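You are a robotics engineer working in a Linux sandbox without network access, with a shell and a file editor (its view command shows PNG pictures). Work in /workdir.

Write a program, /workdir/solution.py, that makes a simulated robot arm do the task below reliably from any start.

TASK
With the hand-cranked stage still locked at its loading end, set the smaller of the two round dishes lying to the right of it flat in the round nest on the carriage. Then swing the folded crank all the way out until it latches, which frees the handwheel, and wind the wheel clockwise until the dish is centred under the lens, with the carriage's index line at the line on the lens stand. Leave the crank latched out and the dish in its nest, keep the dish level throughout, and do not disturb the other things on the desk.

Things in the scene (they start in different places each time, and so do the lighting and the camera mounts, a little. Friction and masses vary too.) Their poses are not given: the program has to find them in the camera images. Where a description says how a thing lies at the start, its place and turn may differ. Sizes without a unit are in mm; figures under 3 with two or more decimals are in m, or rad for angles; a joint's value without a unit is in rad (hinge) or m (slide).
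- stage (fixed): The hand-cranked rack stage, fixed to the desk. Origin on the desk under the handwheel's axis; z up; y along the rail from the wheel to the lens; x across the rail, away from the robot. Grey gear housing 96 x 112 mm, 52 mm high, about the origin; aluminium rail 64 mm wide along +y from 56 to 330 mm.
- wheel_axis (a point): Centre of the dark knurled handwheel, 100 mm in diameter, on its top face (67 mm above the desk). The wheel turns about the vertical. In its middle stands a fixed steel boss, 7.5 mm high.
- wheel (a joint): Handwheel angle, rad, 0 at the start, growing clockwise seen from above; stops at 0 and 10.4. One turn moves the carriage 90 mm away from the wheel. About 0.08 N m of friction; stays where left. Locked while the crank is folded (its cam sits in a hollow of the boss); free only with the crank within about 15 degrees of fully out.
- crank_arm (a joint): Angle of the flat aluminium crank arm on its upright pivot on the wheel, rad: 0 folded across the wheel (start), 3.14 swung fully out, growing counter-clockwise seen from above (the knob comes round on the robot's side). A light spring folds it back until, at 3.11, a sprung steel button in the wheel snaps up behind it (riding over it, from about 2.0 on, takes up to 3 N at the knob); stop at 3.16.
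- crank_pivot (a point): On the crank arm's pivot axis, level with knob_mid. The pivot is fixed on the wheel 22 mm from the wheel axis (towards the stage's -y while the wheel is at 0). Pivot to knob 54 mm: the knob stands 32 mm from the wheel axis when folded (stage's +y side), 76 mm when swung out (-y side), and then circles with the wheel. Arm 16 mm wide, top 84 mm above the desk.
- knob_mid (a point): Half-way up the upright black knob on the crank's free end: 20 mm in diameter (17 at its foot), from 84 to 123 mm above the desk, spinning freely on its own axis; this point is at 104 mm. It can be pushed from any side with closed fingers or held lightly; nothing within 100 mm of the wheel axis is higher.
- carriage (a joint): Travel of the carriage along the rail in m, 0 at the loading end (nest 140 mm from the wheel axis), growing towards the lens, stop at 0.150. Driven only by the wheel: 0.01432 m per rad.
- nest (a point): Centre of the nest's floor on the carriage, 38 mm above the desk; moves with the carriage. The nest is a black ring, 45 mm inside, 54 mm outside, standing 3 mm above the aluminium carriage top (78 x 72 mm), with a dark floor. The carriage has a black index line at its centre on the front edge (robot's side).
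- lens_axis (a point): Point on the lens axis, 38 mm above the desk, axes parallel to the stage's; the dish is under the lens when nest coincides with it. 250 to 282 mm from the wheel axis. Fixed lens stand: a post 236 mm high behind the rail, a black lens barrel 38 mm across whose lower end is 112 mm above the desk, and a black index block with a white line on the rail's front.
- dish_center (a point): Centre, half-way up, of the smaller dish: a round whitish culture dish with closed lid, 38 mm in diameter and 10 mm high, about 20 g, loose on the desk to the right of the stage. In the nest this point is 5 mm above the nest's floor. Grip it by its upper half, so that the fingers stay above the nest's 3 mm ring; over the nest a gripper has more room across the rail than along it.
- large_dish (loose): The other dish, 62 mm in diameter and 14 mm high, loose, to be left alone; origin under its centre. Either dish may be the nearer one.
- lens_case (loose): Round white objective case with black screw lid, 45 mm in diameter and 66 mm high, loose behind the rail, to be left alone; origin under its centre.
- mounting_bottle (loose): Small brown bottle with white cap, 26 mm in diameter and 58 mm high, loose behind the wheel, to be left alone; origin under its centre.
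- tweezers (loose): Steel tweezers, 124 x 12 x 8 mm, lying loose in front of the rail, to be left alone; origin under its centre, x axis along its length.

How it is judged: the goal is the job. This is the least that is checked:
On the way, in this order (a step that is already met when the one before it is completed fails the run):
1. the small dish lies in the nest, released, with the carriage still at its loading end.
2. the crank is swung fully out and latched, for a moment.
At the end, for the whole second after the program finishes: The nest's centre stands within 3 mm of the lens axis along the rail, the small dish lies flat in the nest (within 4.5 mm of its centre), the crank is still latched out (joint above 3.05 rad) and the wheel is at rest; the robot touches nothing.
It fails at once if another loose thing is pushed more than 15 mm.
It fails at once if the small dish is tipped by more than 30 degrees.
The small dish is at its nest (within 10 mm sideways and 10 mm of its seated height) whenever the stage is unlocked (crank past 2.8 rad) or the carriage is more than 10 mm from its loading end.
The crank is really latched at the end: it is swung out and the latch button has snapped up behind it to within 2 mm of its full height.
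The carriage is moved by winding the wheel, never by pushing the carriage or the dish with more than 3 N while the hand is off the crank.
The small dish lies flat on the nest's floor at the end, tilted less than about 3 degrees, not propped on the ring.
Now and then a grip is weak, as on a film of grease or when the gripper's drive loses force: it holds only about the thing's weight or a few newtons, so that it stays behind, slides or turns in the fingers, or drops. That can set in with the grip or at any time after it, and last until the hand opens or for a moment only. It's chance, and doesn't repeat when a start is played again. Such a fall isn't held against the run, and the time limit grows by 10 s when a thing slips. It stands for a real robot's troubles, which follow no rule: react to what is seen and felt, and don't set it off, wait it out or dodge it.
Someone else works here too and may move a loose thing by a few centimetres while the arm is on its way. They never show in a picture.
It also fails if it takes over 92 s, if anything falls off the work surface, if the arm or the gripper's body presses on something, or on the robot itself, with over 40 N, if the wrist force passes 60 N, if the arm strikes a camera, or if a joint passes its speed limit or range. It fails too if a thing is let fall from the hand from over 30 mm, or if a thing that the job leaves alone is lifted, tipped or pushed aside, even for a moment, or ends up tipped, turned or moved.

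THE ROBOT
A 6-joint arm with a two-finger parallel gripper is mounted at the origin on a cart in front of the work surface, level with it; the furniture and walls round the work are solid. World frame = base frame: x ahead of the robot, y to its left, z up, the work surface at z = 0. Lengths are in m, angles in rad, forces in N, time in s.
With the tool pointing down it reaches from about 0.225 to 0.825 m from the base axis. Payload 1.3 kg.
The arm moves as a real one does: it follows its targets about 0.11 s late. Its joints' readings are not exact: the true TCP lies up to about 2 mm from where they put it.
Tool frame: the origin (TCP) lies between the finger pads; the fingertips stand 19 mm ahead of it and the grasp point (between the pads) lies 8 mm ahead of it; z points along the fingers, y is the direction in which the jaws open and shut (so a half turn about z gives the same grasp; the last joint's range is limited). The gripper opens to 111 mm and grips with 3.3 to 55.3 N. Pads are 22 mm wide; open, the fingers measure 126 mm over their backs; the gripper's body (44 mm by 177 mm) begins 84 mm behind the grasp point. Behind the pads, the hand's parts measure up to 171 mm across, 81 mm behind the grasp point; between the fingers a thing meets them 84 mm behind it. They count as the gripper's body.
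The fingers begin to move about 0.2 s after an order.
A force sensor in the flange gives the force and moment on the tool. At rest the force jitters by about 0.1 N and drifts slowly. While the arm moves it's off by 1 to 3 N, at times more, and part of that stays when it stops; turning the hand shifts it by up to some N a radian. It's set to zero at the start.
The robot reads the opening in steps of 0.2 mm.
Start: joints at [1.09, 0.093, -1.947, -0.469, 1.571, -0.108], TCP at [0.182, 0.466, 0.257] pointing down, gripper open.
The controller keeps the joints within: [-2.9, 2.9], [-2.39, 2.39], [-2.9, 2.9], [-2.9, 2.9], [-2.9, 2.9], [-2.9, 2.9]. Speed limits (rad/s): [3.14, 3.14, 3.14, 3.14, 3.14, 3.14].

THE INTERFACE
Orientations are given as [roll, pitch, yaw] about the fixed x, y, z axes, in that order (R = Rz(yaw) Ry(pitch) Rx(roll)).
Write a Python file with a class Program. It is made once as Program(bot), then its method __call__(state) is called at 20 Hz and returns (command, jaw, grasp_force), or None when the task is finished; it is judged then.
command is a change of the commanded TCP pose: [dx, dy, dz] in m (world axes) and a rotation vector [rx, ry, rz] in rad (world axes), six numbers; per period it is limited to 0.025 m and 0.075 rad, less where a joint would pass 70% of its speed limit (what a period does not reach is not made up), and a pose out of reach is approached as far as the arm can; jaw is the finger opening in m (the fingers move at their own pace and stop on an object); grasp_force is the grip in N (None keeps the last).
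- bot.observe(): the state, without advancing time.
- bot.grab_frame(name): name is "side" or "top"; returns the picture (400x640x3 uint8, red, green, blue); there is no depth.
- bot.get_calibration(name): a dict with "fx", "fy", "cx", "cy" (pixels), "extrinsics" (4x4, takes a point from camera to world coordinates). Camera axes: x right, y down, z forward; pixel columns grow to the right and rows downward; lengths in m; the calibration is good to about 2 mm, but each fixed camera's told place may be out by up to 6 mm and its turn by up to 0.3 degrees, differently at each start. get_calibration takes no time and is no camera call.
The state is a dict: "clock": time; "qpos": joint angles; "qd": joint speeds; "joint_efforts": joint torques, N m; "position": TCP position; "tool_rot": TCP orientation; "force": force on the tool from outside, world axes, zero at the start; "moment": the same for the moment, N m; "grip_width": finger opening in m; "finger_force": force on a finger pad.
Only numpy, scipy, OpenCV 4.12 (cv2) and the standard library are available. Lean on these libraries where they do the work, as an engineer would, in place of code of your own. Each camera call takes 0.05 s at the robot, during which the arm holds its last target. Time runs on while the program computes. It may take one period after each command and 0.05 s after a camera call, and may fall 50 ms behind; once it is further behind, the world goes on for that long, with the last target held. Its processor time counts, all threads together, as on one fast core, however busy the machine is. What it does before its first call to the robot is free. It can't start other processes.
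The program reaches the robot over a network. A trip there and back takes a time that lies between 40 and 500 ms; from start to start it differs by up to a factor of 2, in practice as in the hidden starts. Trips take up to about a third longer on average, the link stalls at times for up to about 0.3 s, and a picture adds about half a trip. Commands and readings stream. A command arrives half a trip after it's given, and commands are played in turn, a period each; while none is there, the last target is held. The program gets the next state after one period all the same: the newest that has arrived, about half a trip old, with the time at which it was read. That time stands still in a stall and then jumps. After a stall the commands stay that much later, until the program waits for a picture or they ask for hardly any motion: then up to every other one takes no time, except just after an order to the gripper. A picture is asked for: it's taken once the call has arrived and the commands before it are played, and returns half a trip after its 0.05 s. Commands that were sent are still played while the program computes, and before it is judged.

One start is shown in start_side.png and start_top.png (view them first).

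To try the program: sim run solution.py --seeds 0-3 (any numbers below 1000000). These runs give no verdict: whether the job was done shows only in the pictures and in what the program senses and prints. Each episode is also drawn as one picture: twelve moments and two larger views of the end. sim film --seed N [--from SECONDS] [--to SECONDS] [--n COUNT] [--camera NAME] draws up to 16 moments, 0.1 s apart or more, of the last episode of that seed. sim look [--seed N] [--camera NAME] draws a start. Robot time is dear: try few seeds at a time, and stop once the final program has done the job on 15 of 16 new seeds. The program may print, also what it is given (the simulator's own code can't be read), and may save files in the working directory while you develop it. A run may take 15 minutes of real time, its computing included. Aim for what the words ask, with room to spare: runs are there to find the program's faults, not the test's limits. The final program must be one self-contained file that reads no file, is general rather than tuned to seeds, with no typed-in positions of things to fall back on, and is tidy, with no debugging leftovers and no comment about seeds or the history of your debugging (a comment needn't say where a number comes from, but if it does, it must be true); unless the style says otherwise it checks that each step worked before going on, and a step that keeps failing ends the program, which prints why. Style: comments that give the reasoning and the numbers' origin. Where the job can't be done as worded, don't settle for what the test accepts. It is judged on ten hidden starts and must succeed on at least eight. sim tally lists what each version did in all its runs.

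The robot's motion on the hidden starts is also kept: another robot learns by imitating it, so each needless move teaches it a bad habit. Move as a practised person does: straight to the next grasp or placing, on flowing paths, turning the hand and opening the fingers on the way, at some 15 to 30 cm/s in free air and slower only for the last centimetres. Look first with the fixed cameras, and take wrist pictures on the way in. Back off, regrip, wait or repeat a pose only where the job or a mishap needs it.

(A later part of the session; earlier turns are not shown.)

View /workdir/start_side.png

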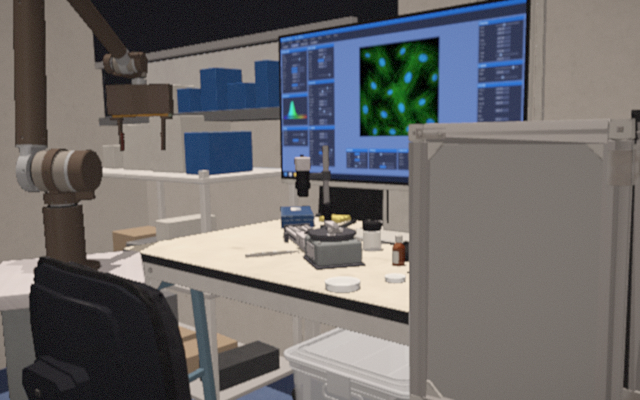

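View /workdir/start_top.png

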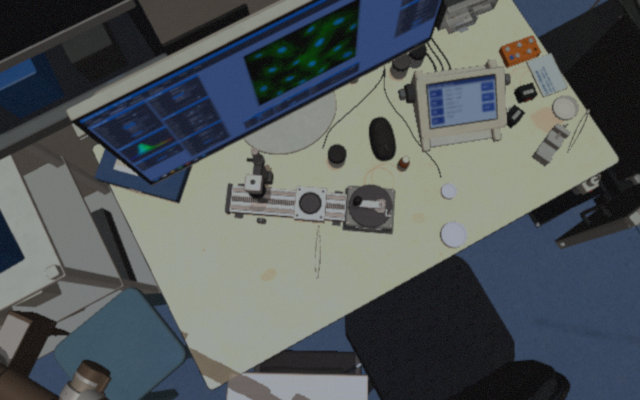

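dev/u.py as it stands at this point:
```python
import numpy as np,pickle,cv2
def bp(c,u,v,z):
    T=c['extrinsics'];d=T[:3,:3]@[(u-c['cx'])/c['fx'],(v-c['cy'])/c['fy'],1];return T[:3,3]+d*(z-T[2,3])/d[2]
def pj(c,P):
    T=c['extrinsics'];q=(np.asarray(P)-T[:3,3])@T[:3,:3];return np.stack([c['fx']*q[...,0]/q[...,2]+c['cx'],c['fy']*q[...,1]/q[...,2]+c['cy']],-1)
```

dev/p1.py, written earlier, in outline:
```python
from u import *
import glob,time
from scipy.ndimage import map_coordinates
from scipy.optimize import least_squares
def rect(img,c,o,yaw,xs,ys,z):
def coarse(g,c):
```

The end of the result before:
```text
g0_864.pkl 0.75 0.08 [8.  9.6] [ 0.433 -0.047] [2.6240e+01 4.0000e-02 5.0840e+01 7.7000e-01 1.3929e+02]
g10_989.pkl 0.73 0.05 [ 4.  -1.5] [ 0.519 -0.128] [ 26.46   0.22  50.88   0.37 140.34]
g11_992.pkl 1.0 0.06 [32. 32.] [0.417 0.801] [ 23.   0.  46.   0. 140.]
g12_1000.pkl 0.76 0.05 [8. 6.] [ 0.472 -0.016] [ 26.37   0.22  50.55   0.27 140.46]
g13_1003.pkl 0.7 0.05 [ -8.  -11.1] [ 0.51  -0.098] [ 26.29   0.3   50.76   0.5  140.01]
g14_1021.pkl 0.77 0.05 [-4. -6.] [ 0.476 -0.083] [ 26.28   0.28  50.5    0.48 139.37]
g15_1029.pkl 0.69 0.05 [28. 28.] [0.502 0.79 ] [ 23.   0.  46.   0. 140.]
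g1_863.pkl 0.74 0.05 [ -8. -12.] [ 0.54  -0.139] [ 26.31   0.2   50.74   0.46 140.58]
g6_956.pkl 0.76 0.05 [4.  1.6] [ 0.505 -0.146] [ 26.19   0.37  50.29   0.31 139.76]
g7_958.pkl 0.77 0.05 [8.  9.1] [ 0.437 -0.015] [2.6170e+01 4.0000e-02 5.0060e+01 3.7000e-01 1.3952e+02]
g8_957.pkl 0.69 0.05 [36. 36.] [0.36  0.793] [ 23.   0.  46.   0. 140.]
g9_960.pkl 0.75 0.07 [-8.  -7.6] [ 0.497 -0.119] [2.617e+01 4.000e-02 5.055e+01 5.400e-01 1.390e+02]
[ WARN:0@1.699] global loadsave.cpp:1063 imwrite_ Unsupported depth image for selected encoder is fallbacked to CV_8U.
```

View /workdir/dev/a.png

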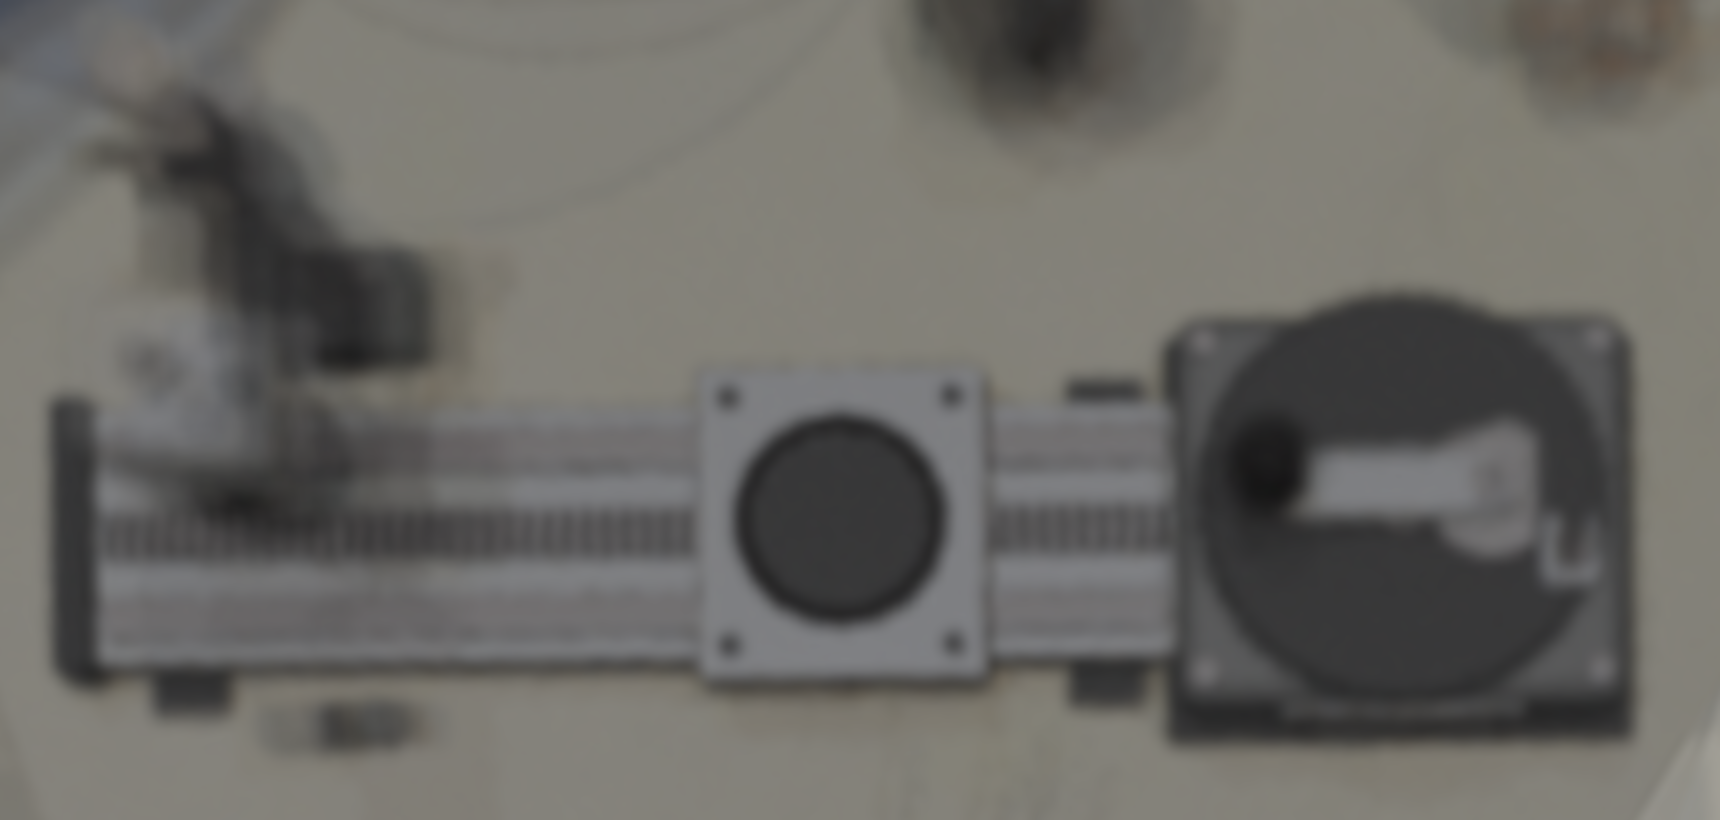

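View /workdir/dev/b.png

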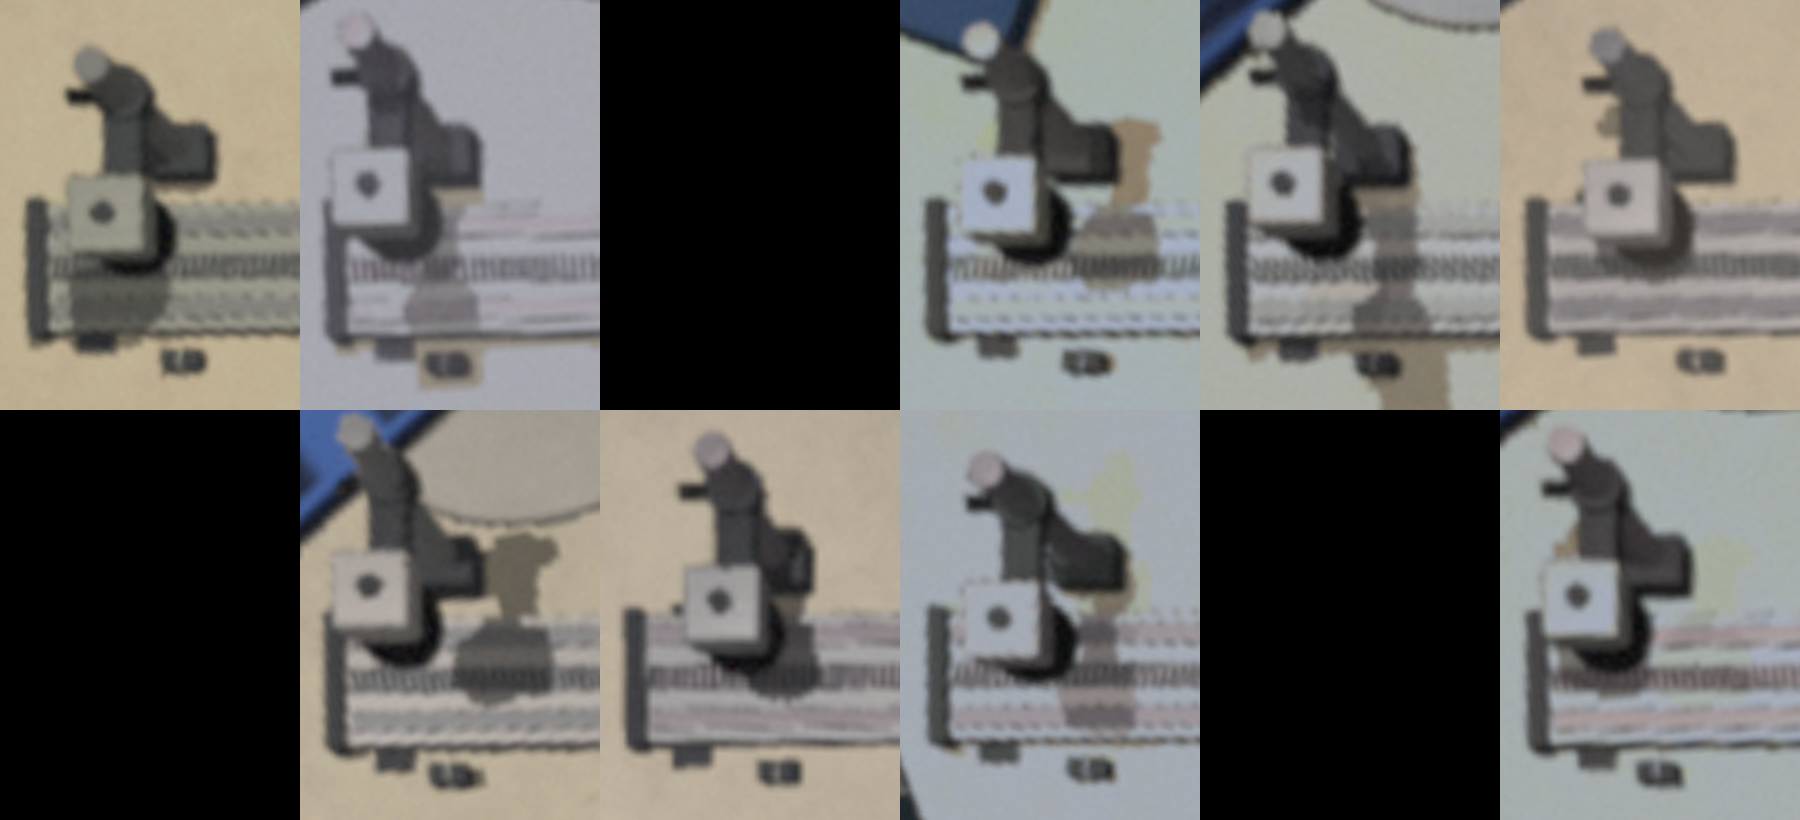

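```bash
cd /workdir/dev; cat > p2.py <<'E'
from u import *
import glob
pts=[(395,229),(1002,130),(1557,128),(344,492),(997,520),(1574,517),(390,955),(1067,833),(1623,815),(341,1197),(1024,1168),(1598,1185)]
ims=[];im2=[]
for f,(u,v) in zip(sorted(glob.glob('g*.pkl')),pts):
    d=pickle.load(open(f,'rb'));u=(u/1.7)%350+180;v=(v/1.7)%200+100
    p=cv2.getRectSubPix(d['top'][0],(31,31),(round(u),round(v)));P=bp(d['top_cal'],u,v,.01)
    print(f,P.round(3),p[13:18,13:18].mean((0,1)).round(),np.median(p.reshape(-1,3),0),p[13:18,13:18].std((0,1)).round(1))
    st=lambda p:np.clip((p-np.median(p,(0,1)))*3+128,0,255).astype(np.uint8)
    ims.append(cv2.resize(st(p),None,fx=9,fy=9,interpolation=0))
    q=pj(d['side_cal'],P).round();im2.append(cv2.resize(st(cv2.getRectSubPix(d['side'][0],(31,31),tuple(q))),None,fx=9,fy=9,interpolation=0))
cv2.imwrite('a.png',np.vstack([np.hstack(x[i:i+6]) for x in(ims,im2) for i in(0,6)])[...,::-1])
E
python3 p2.py
```

View /workdir/dev/a.png

```text
g0_864.pkl [ 0.425 -0.265  0.01 ] [186. 188. 175.] [184. 169. 141.] [1.  1.1 0.9]
g10_989.pkl [ 0.587 -0.295  0.01 ] [159. 160. 167.] [159. 160. 164.] [1.2 1.2 1.1]
g11_992.pkl [ 0.582 -0.252  0.01 ] [156. 159. 166.] [157. 159. 146.] [1.  1.2 1.1]
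g12_1000.pkl [ 0.553 -0.21   0.01 ] [181. 191. 210.] [180. 191. 179.] [1.  0.9 0.9]
g13_1003.pkl [ 0.543 -0.262  0.01 ] [176. 179. 187.] [176. 179. 164.] [1.1 0.7 0.8]
g14_1021.pkl [ 0.516 -0.275  0.01 ] [203. 196. 188.] [193. 177. 154.] [1.  1.2 1. ]
g15_1029.pkl [ 0.403 -0.254  0.01 ] [179. 178. 174.] [177. 165. 146.] [1.7 1.8 1.4]
g1_863.pkl [ 0.57  -0.363  0.01 ] [178. 177. 171.] [179. 169. 148.] [1.  0.8 1. ]
g6_956.pkl [ 0.574 -0.324  0.01 ] [185. 184. 182.] [178. 167. 149.] [1.2 1.1 1. ]
g7_958.pkl [ 0.53  -0.198  0.01 ] [181. 188. 198.] [180. 187. 187.] [0.8 0.6 0.8]
g8_957.pkl [ 0.555 -0.319  0.01 ] [191. 188. 181.] [191. 179. 154.] [0.7 1.  1. ]
g9_960.pkl [ 0.537 -0.292  0.01 ] [174. 181. 197.] [174. 181. 175.] [1.  1.  0.8]
```

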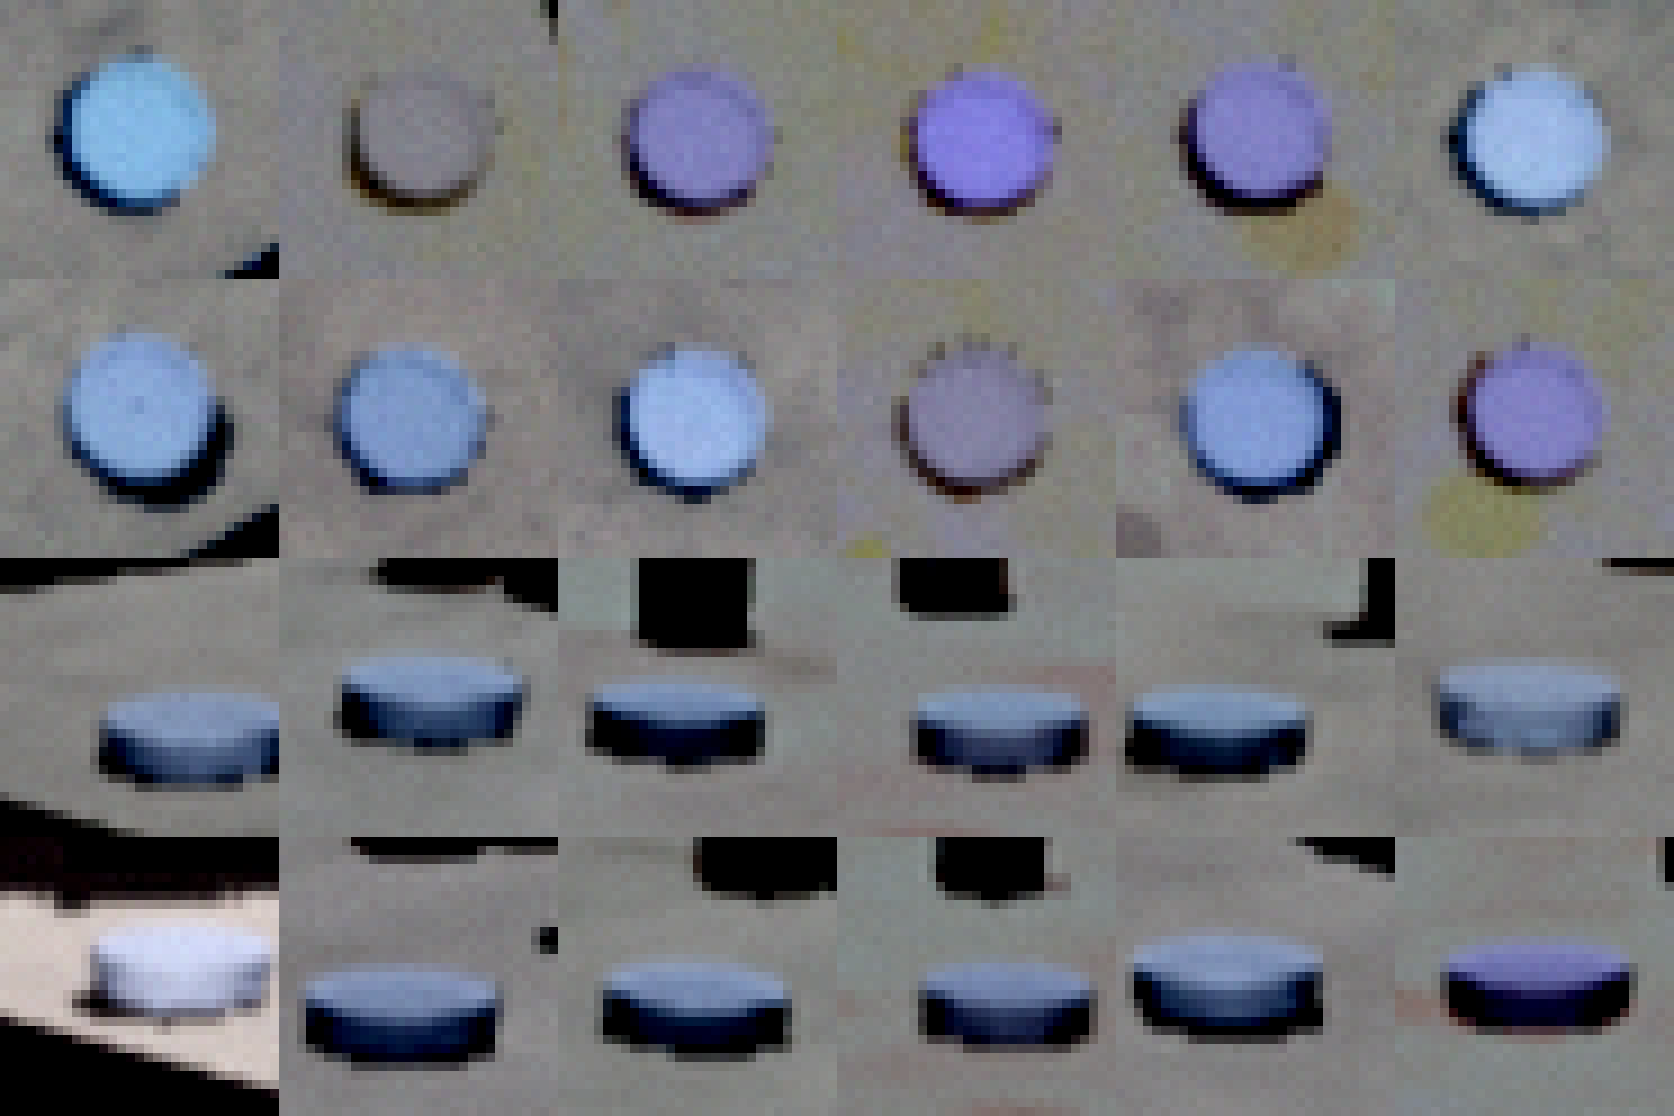

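```bash
cd /workdir/dev; cat > p3.py <<'E'
from u import *
from p1 import rect
from scipy.spatial.transform import Rotation as R
from scipy.optimize import least_squares
log,pics,cal=pickle.load(open('ex.pkl','rb'))
ims=[]
for i in (1,5):
    st=pics[i][3];Rm=R.from_euler('xyz',st['tool_rot']).as_matrix()
    Z,Y=np.meshgrid(np.arange(-.3,.04,.0004),np.arange(-.2,.1,.0004),indexing='ij')
    uv=pj(cal['side'],st['position']+np.stack([0*Z,Y,Z],-1)@Rm.T).astype(np.float32)
    im=cv2.remap(pics[i][2],uv[...,0],uv[...,1],cv2.INTER_CUBIC);im=cv2.convertScaleAbs(im,alpha=1.4)
    for z in np.arange(-.3,.04,.02): r=int((z+.3)/.0004);cv2.line(im,(0,r),(750,r),(0,255,0));cv2.putText(im,'%d'%round(z*1e3),(0,r),0,.5,(255,0,0))
    ims.append(im)
cv2.imwrite('a.png',np.hstack(ims)[...,::-1])
for st,p in log[8:75:1]: print(round(st['clock'],3),(p[1]*1000).round(1),(st['position'][1]*1000).round(1))
E
python3 p3.py
```

View /workdir/dev/a.png

View /workdir/pics/film_13_0.png

```text
0.367 462.2 461.8
0.7 461.9 461.8
0.717 461.1 462.1
0.8 459.7 461.8
0.858 457.4 462.0
0.908 454.2 462.3
0.95 449.9 461.8
1.008 444.4 462.2
1.058 437.7 462.3
1.108 429.7 460.3
1.158 420.4 457.1
1.208 409.8 452.3
1.258 397.9 446.1
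1.308 384.8 439.1
1.358 370.5 430.6
1.408 355.1 420.9
1.458 338.6 410.0
1.508 321.2 397.8
1.558 302.8 384.4
1.608 283.8 369.9
1.658 264.0 354.2
1.717 243.8 334.7
1.758 223.1 320.0
1.808 202.2 301.6
1.858 181.1 282.6
1.908 160.1 263.0
1.958 139.1 242.9
2.0 118.5 225.9
2.058 98.2 201.7
2.108 78.5 180.7
2.158 59.4 159.6
2.208 41.1 138.2
2.258 23.6 116.6
2.308 7.1 95.7
2.358 -8.3 75.9
2.392 -22.6 62.9
2.458 -35.7 37.4
2.508 -47.6 19.9
2.558 -58.2 5.3
2.608 -67.4 -10.7
2.658 -75.4 -24.9
2.7 -82.1 -35.3
2.75 -87.6 -47.2
2.808 -91.9 -59.2
2.858 -95.2 -68.2
2.908 -97.5 -75.9
2.958 -98.9 -82.3
3.008 -99.7 -87.5
3.058 -100.0 -91.1
3.108 -100.0 -93.9
3.158 -100.0 -95.7
3.208 -100.0 -96.7
3.258 -100.0 -97.1
3.308 -100.0 -97.1
3.35 -100.0 -97.2
3.408 -100.0 -97.2
3.458 -100.0 -97.2
3.5 -100.0 -97.2
3.567 -100.0 -97.2
3.6 -100.0 -97.2
3.658 -100.0 -97.2
3.7 -100.0 -97.2
3.758 -100.0 -97.2
3.808 -100.0 -97.2
3.858 -100.1 -97.2
4.2 -100.4 -97.0
4.258 -101.3 -96.9
```

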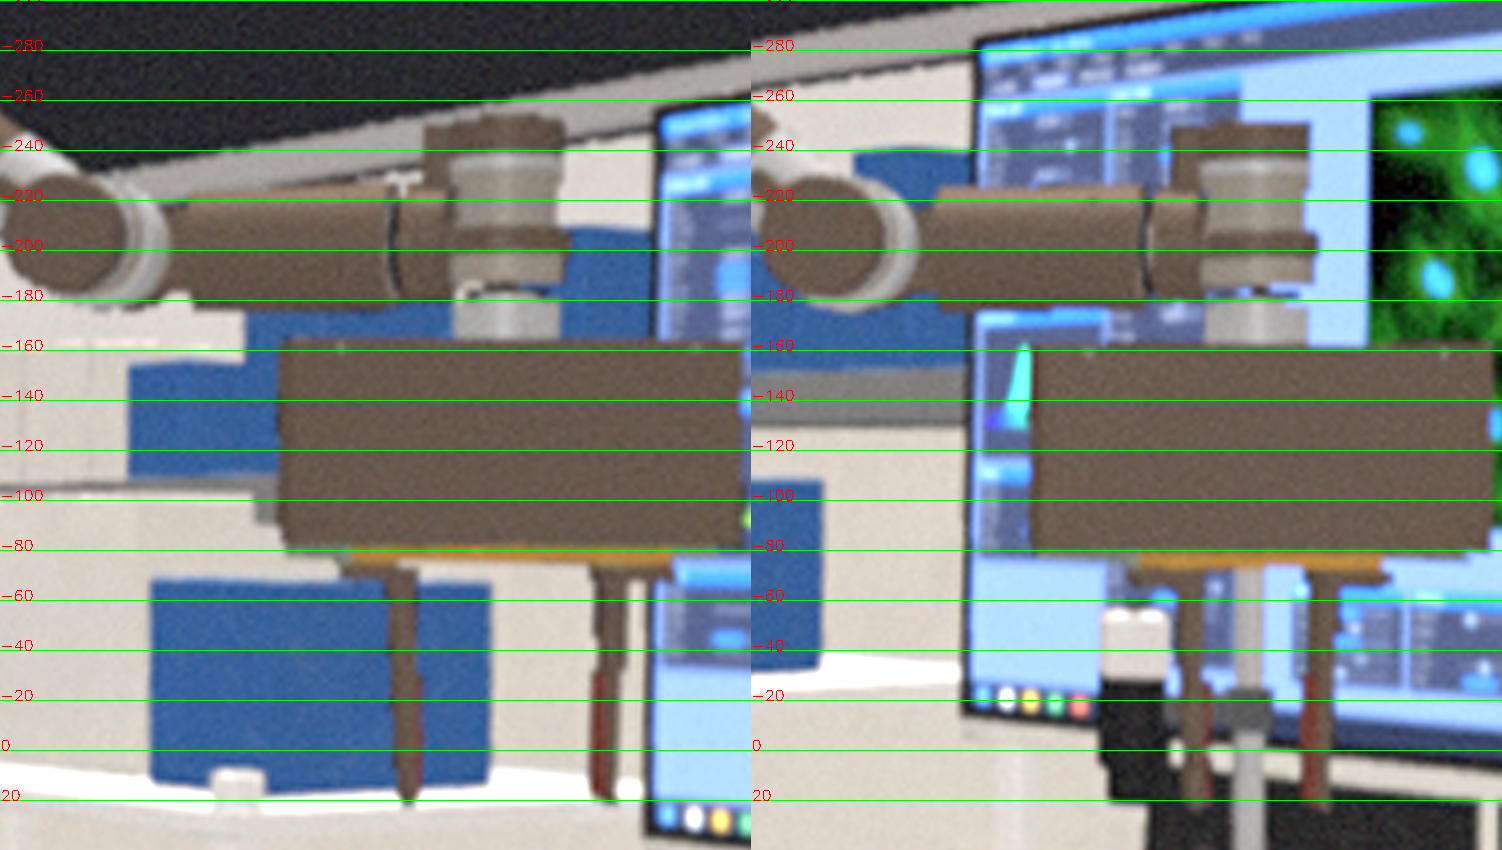

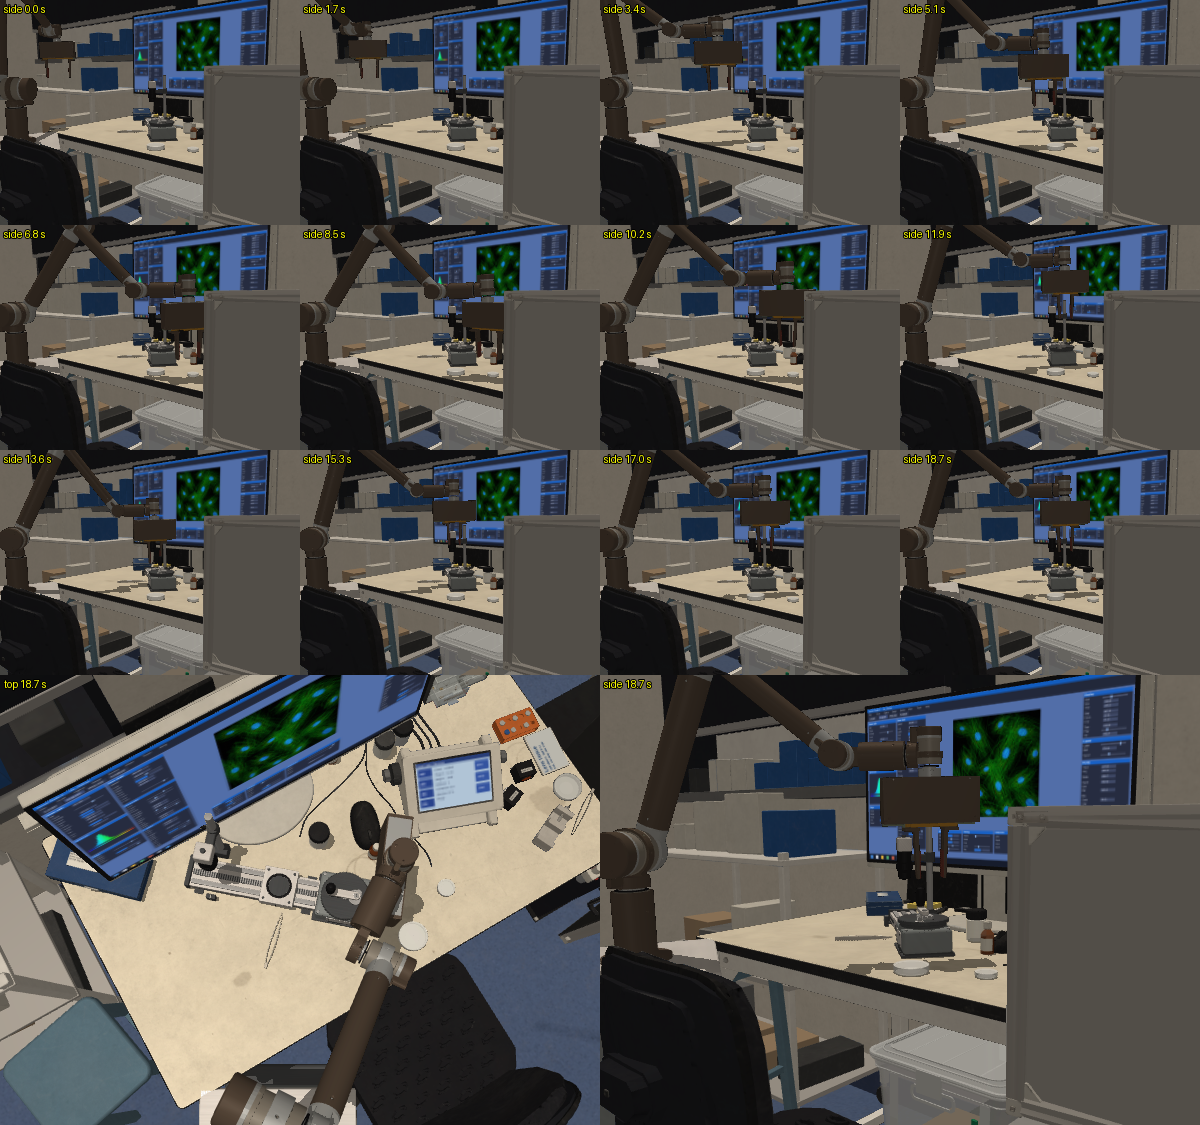

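```bash
cd /workdir/dev; cat > vis.py <<'E'
import cv2
import numpy as np
from scipy.interpolate import CubicSpline
from scipy.ndimage import gaussian_filter1d, map_coordinates
from scipy.optimize import least_squares
from scipy.spatial.transform import Rotation

# Sizes from the task description (m, rad).
DISH_RADIUS, DISH_HEIGHT = 0.019, 0.010
LARGE_RADIUS, LARGE_HEIGHT = 0.031, 0.014
NEST_DISTANCE, NEST_FLOOR, RING_TOP, RING_RADIUS = 0.140, 0.038, 0.041, 0.027
WHEEL_RADIUS, WHEEL_TOP = 0.050, 0.067
LENS_RANGE = (0.250, 0.282)
PIVOT_OFFSET, CRANK_LENGTH = 0.022, 0.054
KNOB_RADIUS, KNOB_TOP = 0.010, 0.123
CRANK_LATCHED, CRANK_STOP = 3.11, 3.16
TRAVEL_PER_RAD = 0.01432
FINGERTIP = 0.019

# Sizes measured in camera pictures (m). Those of the hand are heights above the TCP.
SCREW_X, SCREW_Y, HOUSING_TOP = 0.041, 0.049, 0.052
STUD_HEIGHT = 0.205
PLATE_HEIGHT, PLATE_HALF_LENGTH, PLATE_HALF_WIDTH = 0.165, 0.084, 0.021
CAP_HEIGHT, CAP_RADIUS = 0.254, 0.0225
WRIST_HEIGHT = 0.202


def unit(angle):
    return np.stack([np.cos(angle), np.sin(angle)], axis=-1)


def turned(xy, angle):
    c, s = np.cos(angle), np.sin(angle)
    return np.asarray(xy) @ np.array([[c, s], [-s, c]])


def at_height(xy, z):
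    xy = np.asarray(xy, float)
    return np.concatenate([xy, np.broadcast_to(z, xy.shape[:-1])[..., None]], axis=-1)


def grid(xs, ys):
    return np.stack(np.meshgrid(xs, ys, indexing="ij"), axis=-1)


class Camera:
    """Pinhole camera whose told pose is corrected from sightings of the hand."""

    def __init__(self, calibration):
        self.focal = np.array([calibration["fx"], calibration["fy"]])
        self.centre = np.array([calibration["cx"], calibration["cy"]])
        self.told = np.array(calibration["extrinsics"])
        self.sightings = []
        self.set_error(np.zeros(6))

    def set_error(self, error):
        self.place = self.told[:3, 3] + error[:3]
        self.axes = Rotation.from_rotvec(error[3:]).as_matrix() @ self.told[:3, :3]

    def project(self, points):
        local = (points - self.place) @ self.axes
        return local[..., :2] / local[..., 2:] * self.focal + self.centre

    def locate(self, pixel, z):
        """Where the pixel's ray meets height z."""
        ray = self.axes @ np.append((pixel - self.centre) / self.focal, 1.0)
        return (self.place + ray * (z - self.place[2]) / ray[2])[:2]

    def add_sightings(self, sightings):
        """Refit the pose to (point, pixel) pairs. The priors are the spread of errors of up
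        to 6 mm and 0.3 degrees; a sighting is trusted to 0.4 pixels (about 0.7 mm)."""
        self.sightings += sightings
        points, pixels = (np.array(column) for column in zip(*self.sightings))
        spread = np.array([0.0035] * 3 + [np.radians(0.15)] * 3)

        def residuals(scaled):
            self.set_error(scaled * spread)
            return np.append((self.project(points) - pixels).ravel() / 0.4, scaled)

        self.set_error(least_squares(residuals, np.zeros(6), method="lm").x * spread)

    def sample(self, plane, points):
        """Values of a one-channel picture at a 2-D array of world points."""
        pixels = self.project(points).astype(np.float32)
        return cv2.remap(plane, pixels, None, cv2.INTER_CUBIC, borderMode=cv2.BORDER_REPLICATE)


def find_edges(camera, plane, points, normals, z, reach):
    """Along each normal, the offset at which the picture falls most steeply, and by how much
    (levels per mm)."""
    step = 0.00025
    offsets = np.arange(-reach, reach + step / 2, step)
    rays = points[:, None] + normals[:, None] * offsets[:, None]
    fall = -gaussian_filter1d(camera.sample(plane, at_height(rays, z)), 2.5, axis=1, order=1,
                              mode="nearest")
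    return offsets[fall.argmax(axis=1)], fall.max(axis=1) * 0.001 / step


def fit_outline(camera, plane, centre, outline, normals, z, reaches, min_fall):
    """Shift an outline of known shape, bright inside, onto its edges in the picture.
    Returns the centre and the share of the outline that has an edge within 1.2 mm."""
    for reach in reaches:
        offsets, fall = find_edges(camera, plane, centre + outline, normals, z, reach)
        weight = np.clip(fall / (4 * min_fall), 0.0, 1.0)
        fit = least_squares(lambda shift: weight * (normals @ shift - offsets) * 1000,
                            np.zeros(2), loss="cauchy", f_scale=0.8, x_scale=0.001)
        centre = centre + fit.x
    on_edge = (np.abs(normals @ fit.x - offsets) < 0.0012) & (fall > min_fall)
    return centre, on_edge.mean()


def best_match(view, template):
    """Normalised correlation peak and its index, refined to a fraction of a cell. The added
    variance keeps blank areas from matching by chance."""
    template = (template - template.mean()).astype(np.float32)
    ones = np.ones_like(template)
    total = cv2.matchTemplate(view, ones, cv2.TM_CCORR)
    scatter = cv2.matchTemplate(view * view, ones, cv2.TM_CCORR) - total ** 2 / ones.size
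    score = cv2.matchTemplate(view, template, cv2.TM_CCORR) / (
        np.linalg.norm(template) * np.sqrt(np.maximum(scatter, 0) + 25.0 * ones.size))
    return score.max(), np.array(np.unravel_index(score.argmax(), score.shape))


def find_spot(camera, plane, origin, yaw, z, reach, radius, surround):
    """Bright round spot within reach (across, along) of origin. Returns score and place."""
    step = 0.0004
    half = round(surround / step)
    cells = np.round(np.array(reach) / step).astype(int)
    span = np.arange(-half, half + 1) * step
    distance = np.linalg.norm(grid(span, span), axis=-1)
    template = cv2.GaussianBlur((distance < radius).astype(np.float32), (0, 0), 0.0015 / step)
    area = grid(*(np.arange(-n - half, n + half + 1) * step for n in cells))
    score, index = best_match(camera.sample(plane, at_height(origin + turned(area, yaw), z)),
                              template)
    return score, origin + turned((index - cells) * step, yaw)


def search_stage(camera, grey):
    """Rough wheel axis and yaw: the dark housing with its bright crank, and the dark nest."""
    step = 0.004
    cells = grid(np.arange(-0.06, 0.061, step), np.arange(-0.07, 0.23, step))
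    x, y = cells[..., 0], cells[..., 1]
    template = np.ones_like(x)
    template[(abs(x) < 0.048) & (abs(y) < 0.056)] = 0.3
    template[np.hypot(x, y - NEST_DISTANCE) < RING_RADIUS] = 0.2
    template[(abs(x) < 0.008) & (abs(y) < 0.025)] = 1.0
    area = grid(np.arange(0.15, 0.9, step), np.arange(-0.65, 0.7, step))
    matches = []
    for yaw in np.radians(np.arange(-40, 41, 4)):
        score, index = best_match(camera.sample(grey, at_height(turned(area, yaw), 0.05)), template)
        matches.append((score, turned(area[tuple(index)] - cells[0, 0], yaw), yaw))
    return max(matches, key=lambda match: match[0])


def find_ring(camera, grey, guess, reaches=(0.009, 0.004, 0.003)):
    """Centre of the nest from the black ring's outer edge on the bright carriage."""
    normals = unit(np.linspace(0, 2 * np.pi, 72, endpoint=False))
    return fit_outline(camera, -grey, guess, 0.0263 * normals, normals,
                       (NEST_FLOOR + RING_TOP) / 2, reaches, 3.0)


def find_hand(camera, picture, position, yaw):
    """(point, pixel) pairs for the hand's light top plate and the wrist's round cap."""
    sightings = []
    # Only the parts that point away from the base are clear of the forearm.
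    outward = np.arctan2(position[1], position[0])
    jaw_axis = yaw + np.pi / 2
    if np.cos(jaw_axis - outward) < 0:
        jaw_axis += np.pi
    along = np.linspace(0.062, 0.080, 8)
    across = np.linspace(-0.017, 0.017, 14)
    outline = ([(PLATE_HALF_LENGTH, a) for a in across]
               + [(a, side * PLATE_HALF_WIDTH) for side in (-1, 1) for a in along])
    normals = [(1, 0)] * len(across) + [(0, side) for side in (-1, 1) for _ in along]
    outline, normals = turned(outline, jaw_axis), turned(normals, jaw_axis)
    z = position[2] + PLATE_HEIGHT
    grey = picture.mean(axis=2)
    span = np.arange(-0.014, 0.0141, 0.001)
    shifts = grid(span, span).reshape(-1, 1, 2)
    rim = position[:2] + shifts + outline
    contrast = (camera.sample(grey, at_height(rim - 0.002 * normals, z))
                - camera.sample(grey, at_height(rim + 0.001 * normals, z)))
    guess = position[:2] + shifts[np.tanh(contrast / 40).sum(axis=1).argmax(), 0]
    centre, share = fit_outline(camera, grey, guess, outline, normals, z, (0.003, 0.002), 3.0)
    print('   plate',((centre-position[:2])*1e3).round(2),round(share,2),end='')
    if share < 0.7:
        return sightings
    sightings.append((at_height(position[:2], z), camera.project(at_height(centre, z))))

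    z = position[2] + CAP_HEIGHT
    pixel = camera.project(at_height(centre, z))
    colour = cv2.getRectSubPix(picture, (7, 7), tuple(pixel)).mean(axis=(0, 1))
    likeness = -np.linalg.norm(picture - colour, axis=2).astype(np.float32)
    away = position[:2] - camera.place[:2]
    normals = unit(np.arctan2(away[1], away[0]) + np.linspace(-1.6, 1.6, 40))
    centre, share = fit_outline(camera, likeness, centre, CAP_RADIUS * normals, normals, z,
                                (0.004, 0.003), 3.0)
    print('   cap',((centre-position[:2])*1e3).round(2),round(share,2))
    if share > 0.7:
        sightings.append((at_height(position[:2], z), camera.project(at_height(centre, z))))
    return sightings
E
cat > t1.py <<'E'
from vis import *
import pickle,glob,time
log,pics,cal=pickle.load(open('ex.pkl','rb'))
for p in pics[1:]:
    cam=Camera(cal['top']);t=time.time();print(p[0],end='');find_hand(cam,p[1].astype(np.float32),p[3]['position'],p[3]['tool_rot'][2]);print(time.time()-t)
for f in sorted(glob.glob('g*.pkl')):
    d=pickle.load(open(f,'rb'));cam=Camera(d['top_cal']);im=d['top'][0].astype(np.float32);g=im.mean(2)
    t=time.time();m,o,yaw=search_stage(cam,g);t=time.time()-t
    n,sh=find_ring(cam,g,o+turned((0,.14),yaw))
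    nr=unit(np.linspace(0,6.28,72));
    far=(nr@(o-cam.place[:2]))>0
    w,sw=fit_outline(cam,-g,o,.05*nr,nr,.064,(.008,.004,.003),1.)
    yaw=np.arctan2(*(n-w)[::-1])-np.pi/2
    sc=[find_spot(cam,g,w+turned((a*SCREW_X,b*SCREW_Y),yaw),yaw,.052,(.003,.003),.0025,.005) for a in(-1,1) for b in(-1,1)]
    s=turned(np.array([x[1] for x in sc])-w,-yaw)*1e3
    w2=np.mean([x[1] for x in sc],0);yaw2=np.arctan2(*(n-w2)[::-1])-np.pi/2
    ls,l=find_spot(cam,-g,n+turned((0,.126),yaw2),yaw2,STUD_HEIGHT,(.008,.022),.005,.012)
    ks,k=find_spot(cam,-g,w2+turned((0,.032),yaw2),yaw2,.112,(.006,.006),.010,.015)
    print(f,'%.2f %.2f ring %.2f wheel %.2f'%(m,t,sh,sw),'scr',np.round([x[0] for x in sc],2),s.mean(0).round(1),abs(s).mean(0).round(1),'d %.1f %.1f'%(np.linalg.norm(n-w)*1e3,np.linalg.norm(n-w2)*1e3),'lens %.2f'%ls,(turned(l-n,-yaw2)*1e3).round(1),(turned(l-cam.place[:2],-yaw2)/1.18).round(2),'knob %.2f'%ks,(turned(k-w2,-yaw2)*1e3).round(1))
E
python3 t1.py
```

```text
mid   plate [ 3.59 -4.98] 1.0   cap [ 3.09 -7.36] 0.9
0.0337216854095459
dish   plate [ 1.65 -6.72] 0.73   cap [ 0.69 -7.21] 1.0
0.021146774291992188
dish2   plate [-3.56 -5.4 ] 0.7   cap [-3.9  -3.98] 0.9
0.02067255973815918
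nest   plate [  1.95 -14.88] 0.570.009556055068969727
knob   plate [ 2.54 -6.53] 0.73   cap [ 0.86 -7.34] 1.0
0.023881196975708008
g0_864.pkl 0.74 0.12 ring 1.00 wheel 0.57 scr [0.84 0.82 0.5  0.76] [ 0.4 -0.9] [40.2 48.5] d 139.5 140.4 lens 0.97 [  0.8 124.4] [0.15 0.2 ] knob 0.66 [-0.8 34.8]
g10_989.pkl 0.72 0.12 ring 1.00 wheel 0.56 scr [0.78 0.82 0.75 0.72] [ 0.9 -0.2] [40.5 48.6] d 140.2 140.4 lens 0.97 [  2.  143.2] [0.23 0.2 ] knob 0.62 [-0.8 34.8]
g11_992.pkl 0.74 0.12 ring 1.00 wheel 0.69 scr [0.76 0.71 0.67 0.72] [0.9 0.2] [40.1 48.4] d 140.2 140.0 lens 0.97 [  1.2 123.2] [0.2  0.17] knob 0.69 [-2.4 35.2]
g12_1000.pkl 0.75 0.12 ring 1.00 wheel 0.69 scr [0.85 0.88 0.81 0.86] [0.7 0. ] [40.5 48.6] d 140.2 140.2 lens 0.98 [  2. 124.] [0.2  0.23] knob 0.74 [-1.2 34. ]
g13_1003.pkl 0.70 0.12 ring 1.00 wheel 0.65 scr [0.84 0.85 0.67 0.68] [1.5 0.2] [40.5 48.2] d 140.1 139.9 lens 0.98 [  2.  128.8] [0.24 0.24] knob 0.73 [-1.6 34. ]
g14_1021.pkl 0.76 0.12 ring 1.00 wheel 0.75 scr [0.84 0.8  0.53 0.62] [-0.1 -0.9] [40.3 48.3] d 139.3 140.2 lens 0.97 [  1.6 115.2] [0.19 0.21] knob 0.64 [-1.6 37.2]
g15_1029.pkl 0.66 0.13 ring 1.00 wheel 0.76 scr [0.91 0.83 0.57 0.55] [0.6 0.8] [40.4 48.8] d 139.6 138.8 lens 0.90 [  1.6 141.2] [0.2  0.25] knob 0.80 [-0.8 32.8]
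g1_863.pkl 0.74 0.12 ring 0.99 wheel 0.65 scr [0.78 0.75 0.59 0.54] [0.4 0.6] [40.2 48.4] d 140.4 139.8 lens 0.97 [  2.4 140.8] [0.25 0.2 ] knob 0.80 [-1.2 33.2]
g6_956.pkl 0.76 0.13 ring 1.00 wheel 0.83 scr [0.85 0.76 0.65 0.85] [ 0.  -0.7] [40.4 48.7] d 140.1 140.8 lens 0.96 [  2. 126.] [0.2  0.15] knob 0.64 [-0.8 35.2]
g7_958.pkl 0.76 0.11 ring 1.00 wheel 0.89 scr [0.71 0.76 0.76 0.7 ] [0.5 0.2] [40.7 48.4] d 139.5 139.3 lens 0.98 [  1.6 121.6] [0.15 0.23] knob 0.73 [ 0.  33.6]
g8_957.pkl 0.62 0.12 ring 0.97 wheel 0.56 scr [0.76 0.81 0.38 0.4 ] [0.2 0.6] [40.4 48.6] d 139.8 139.2 lens 0.94 [  1.6 133.6] [0.24 0.21] knob 0.86 [-1.2 31.6]
g9_960.pkl 0.74 0.12 ring 1.00 wheel 0.69 scr [0.88 0.83 0.73 0.69] [ 0.8 -0.9] [40.6 48.5] d 139.0 139.9 lens 0.98 [  1.6 136.8] [0.23 0.21] knob 0.67 [-2.8 36.4]
```

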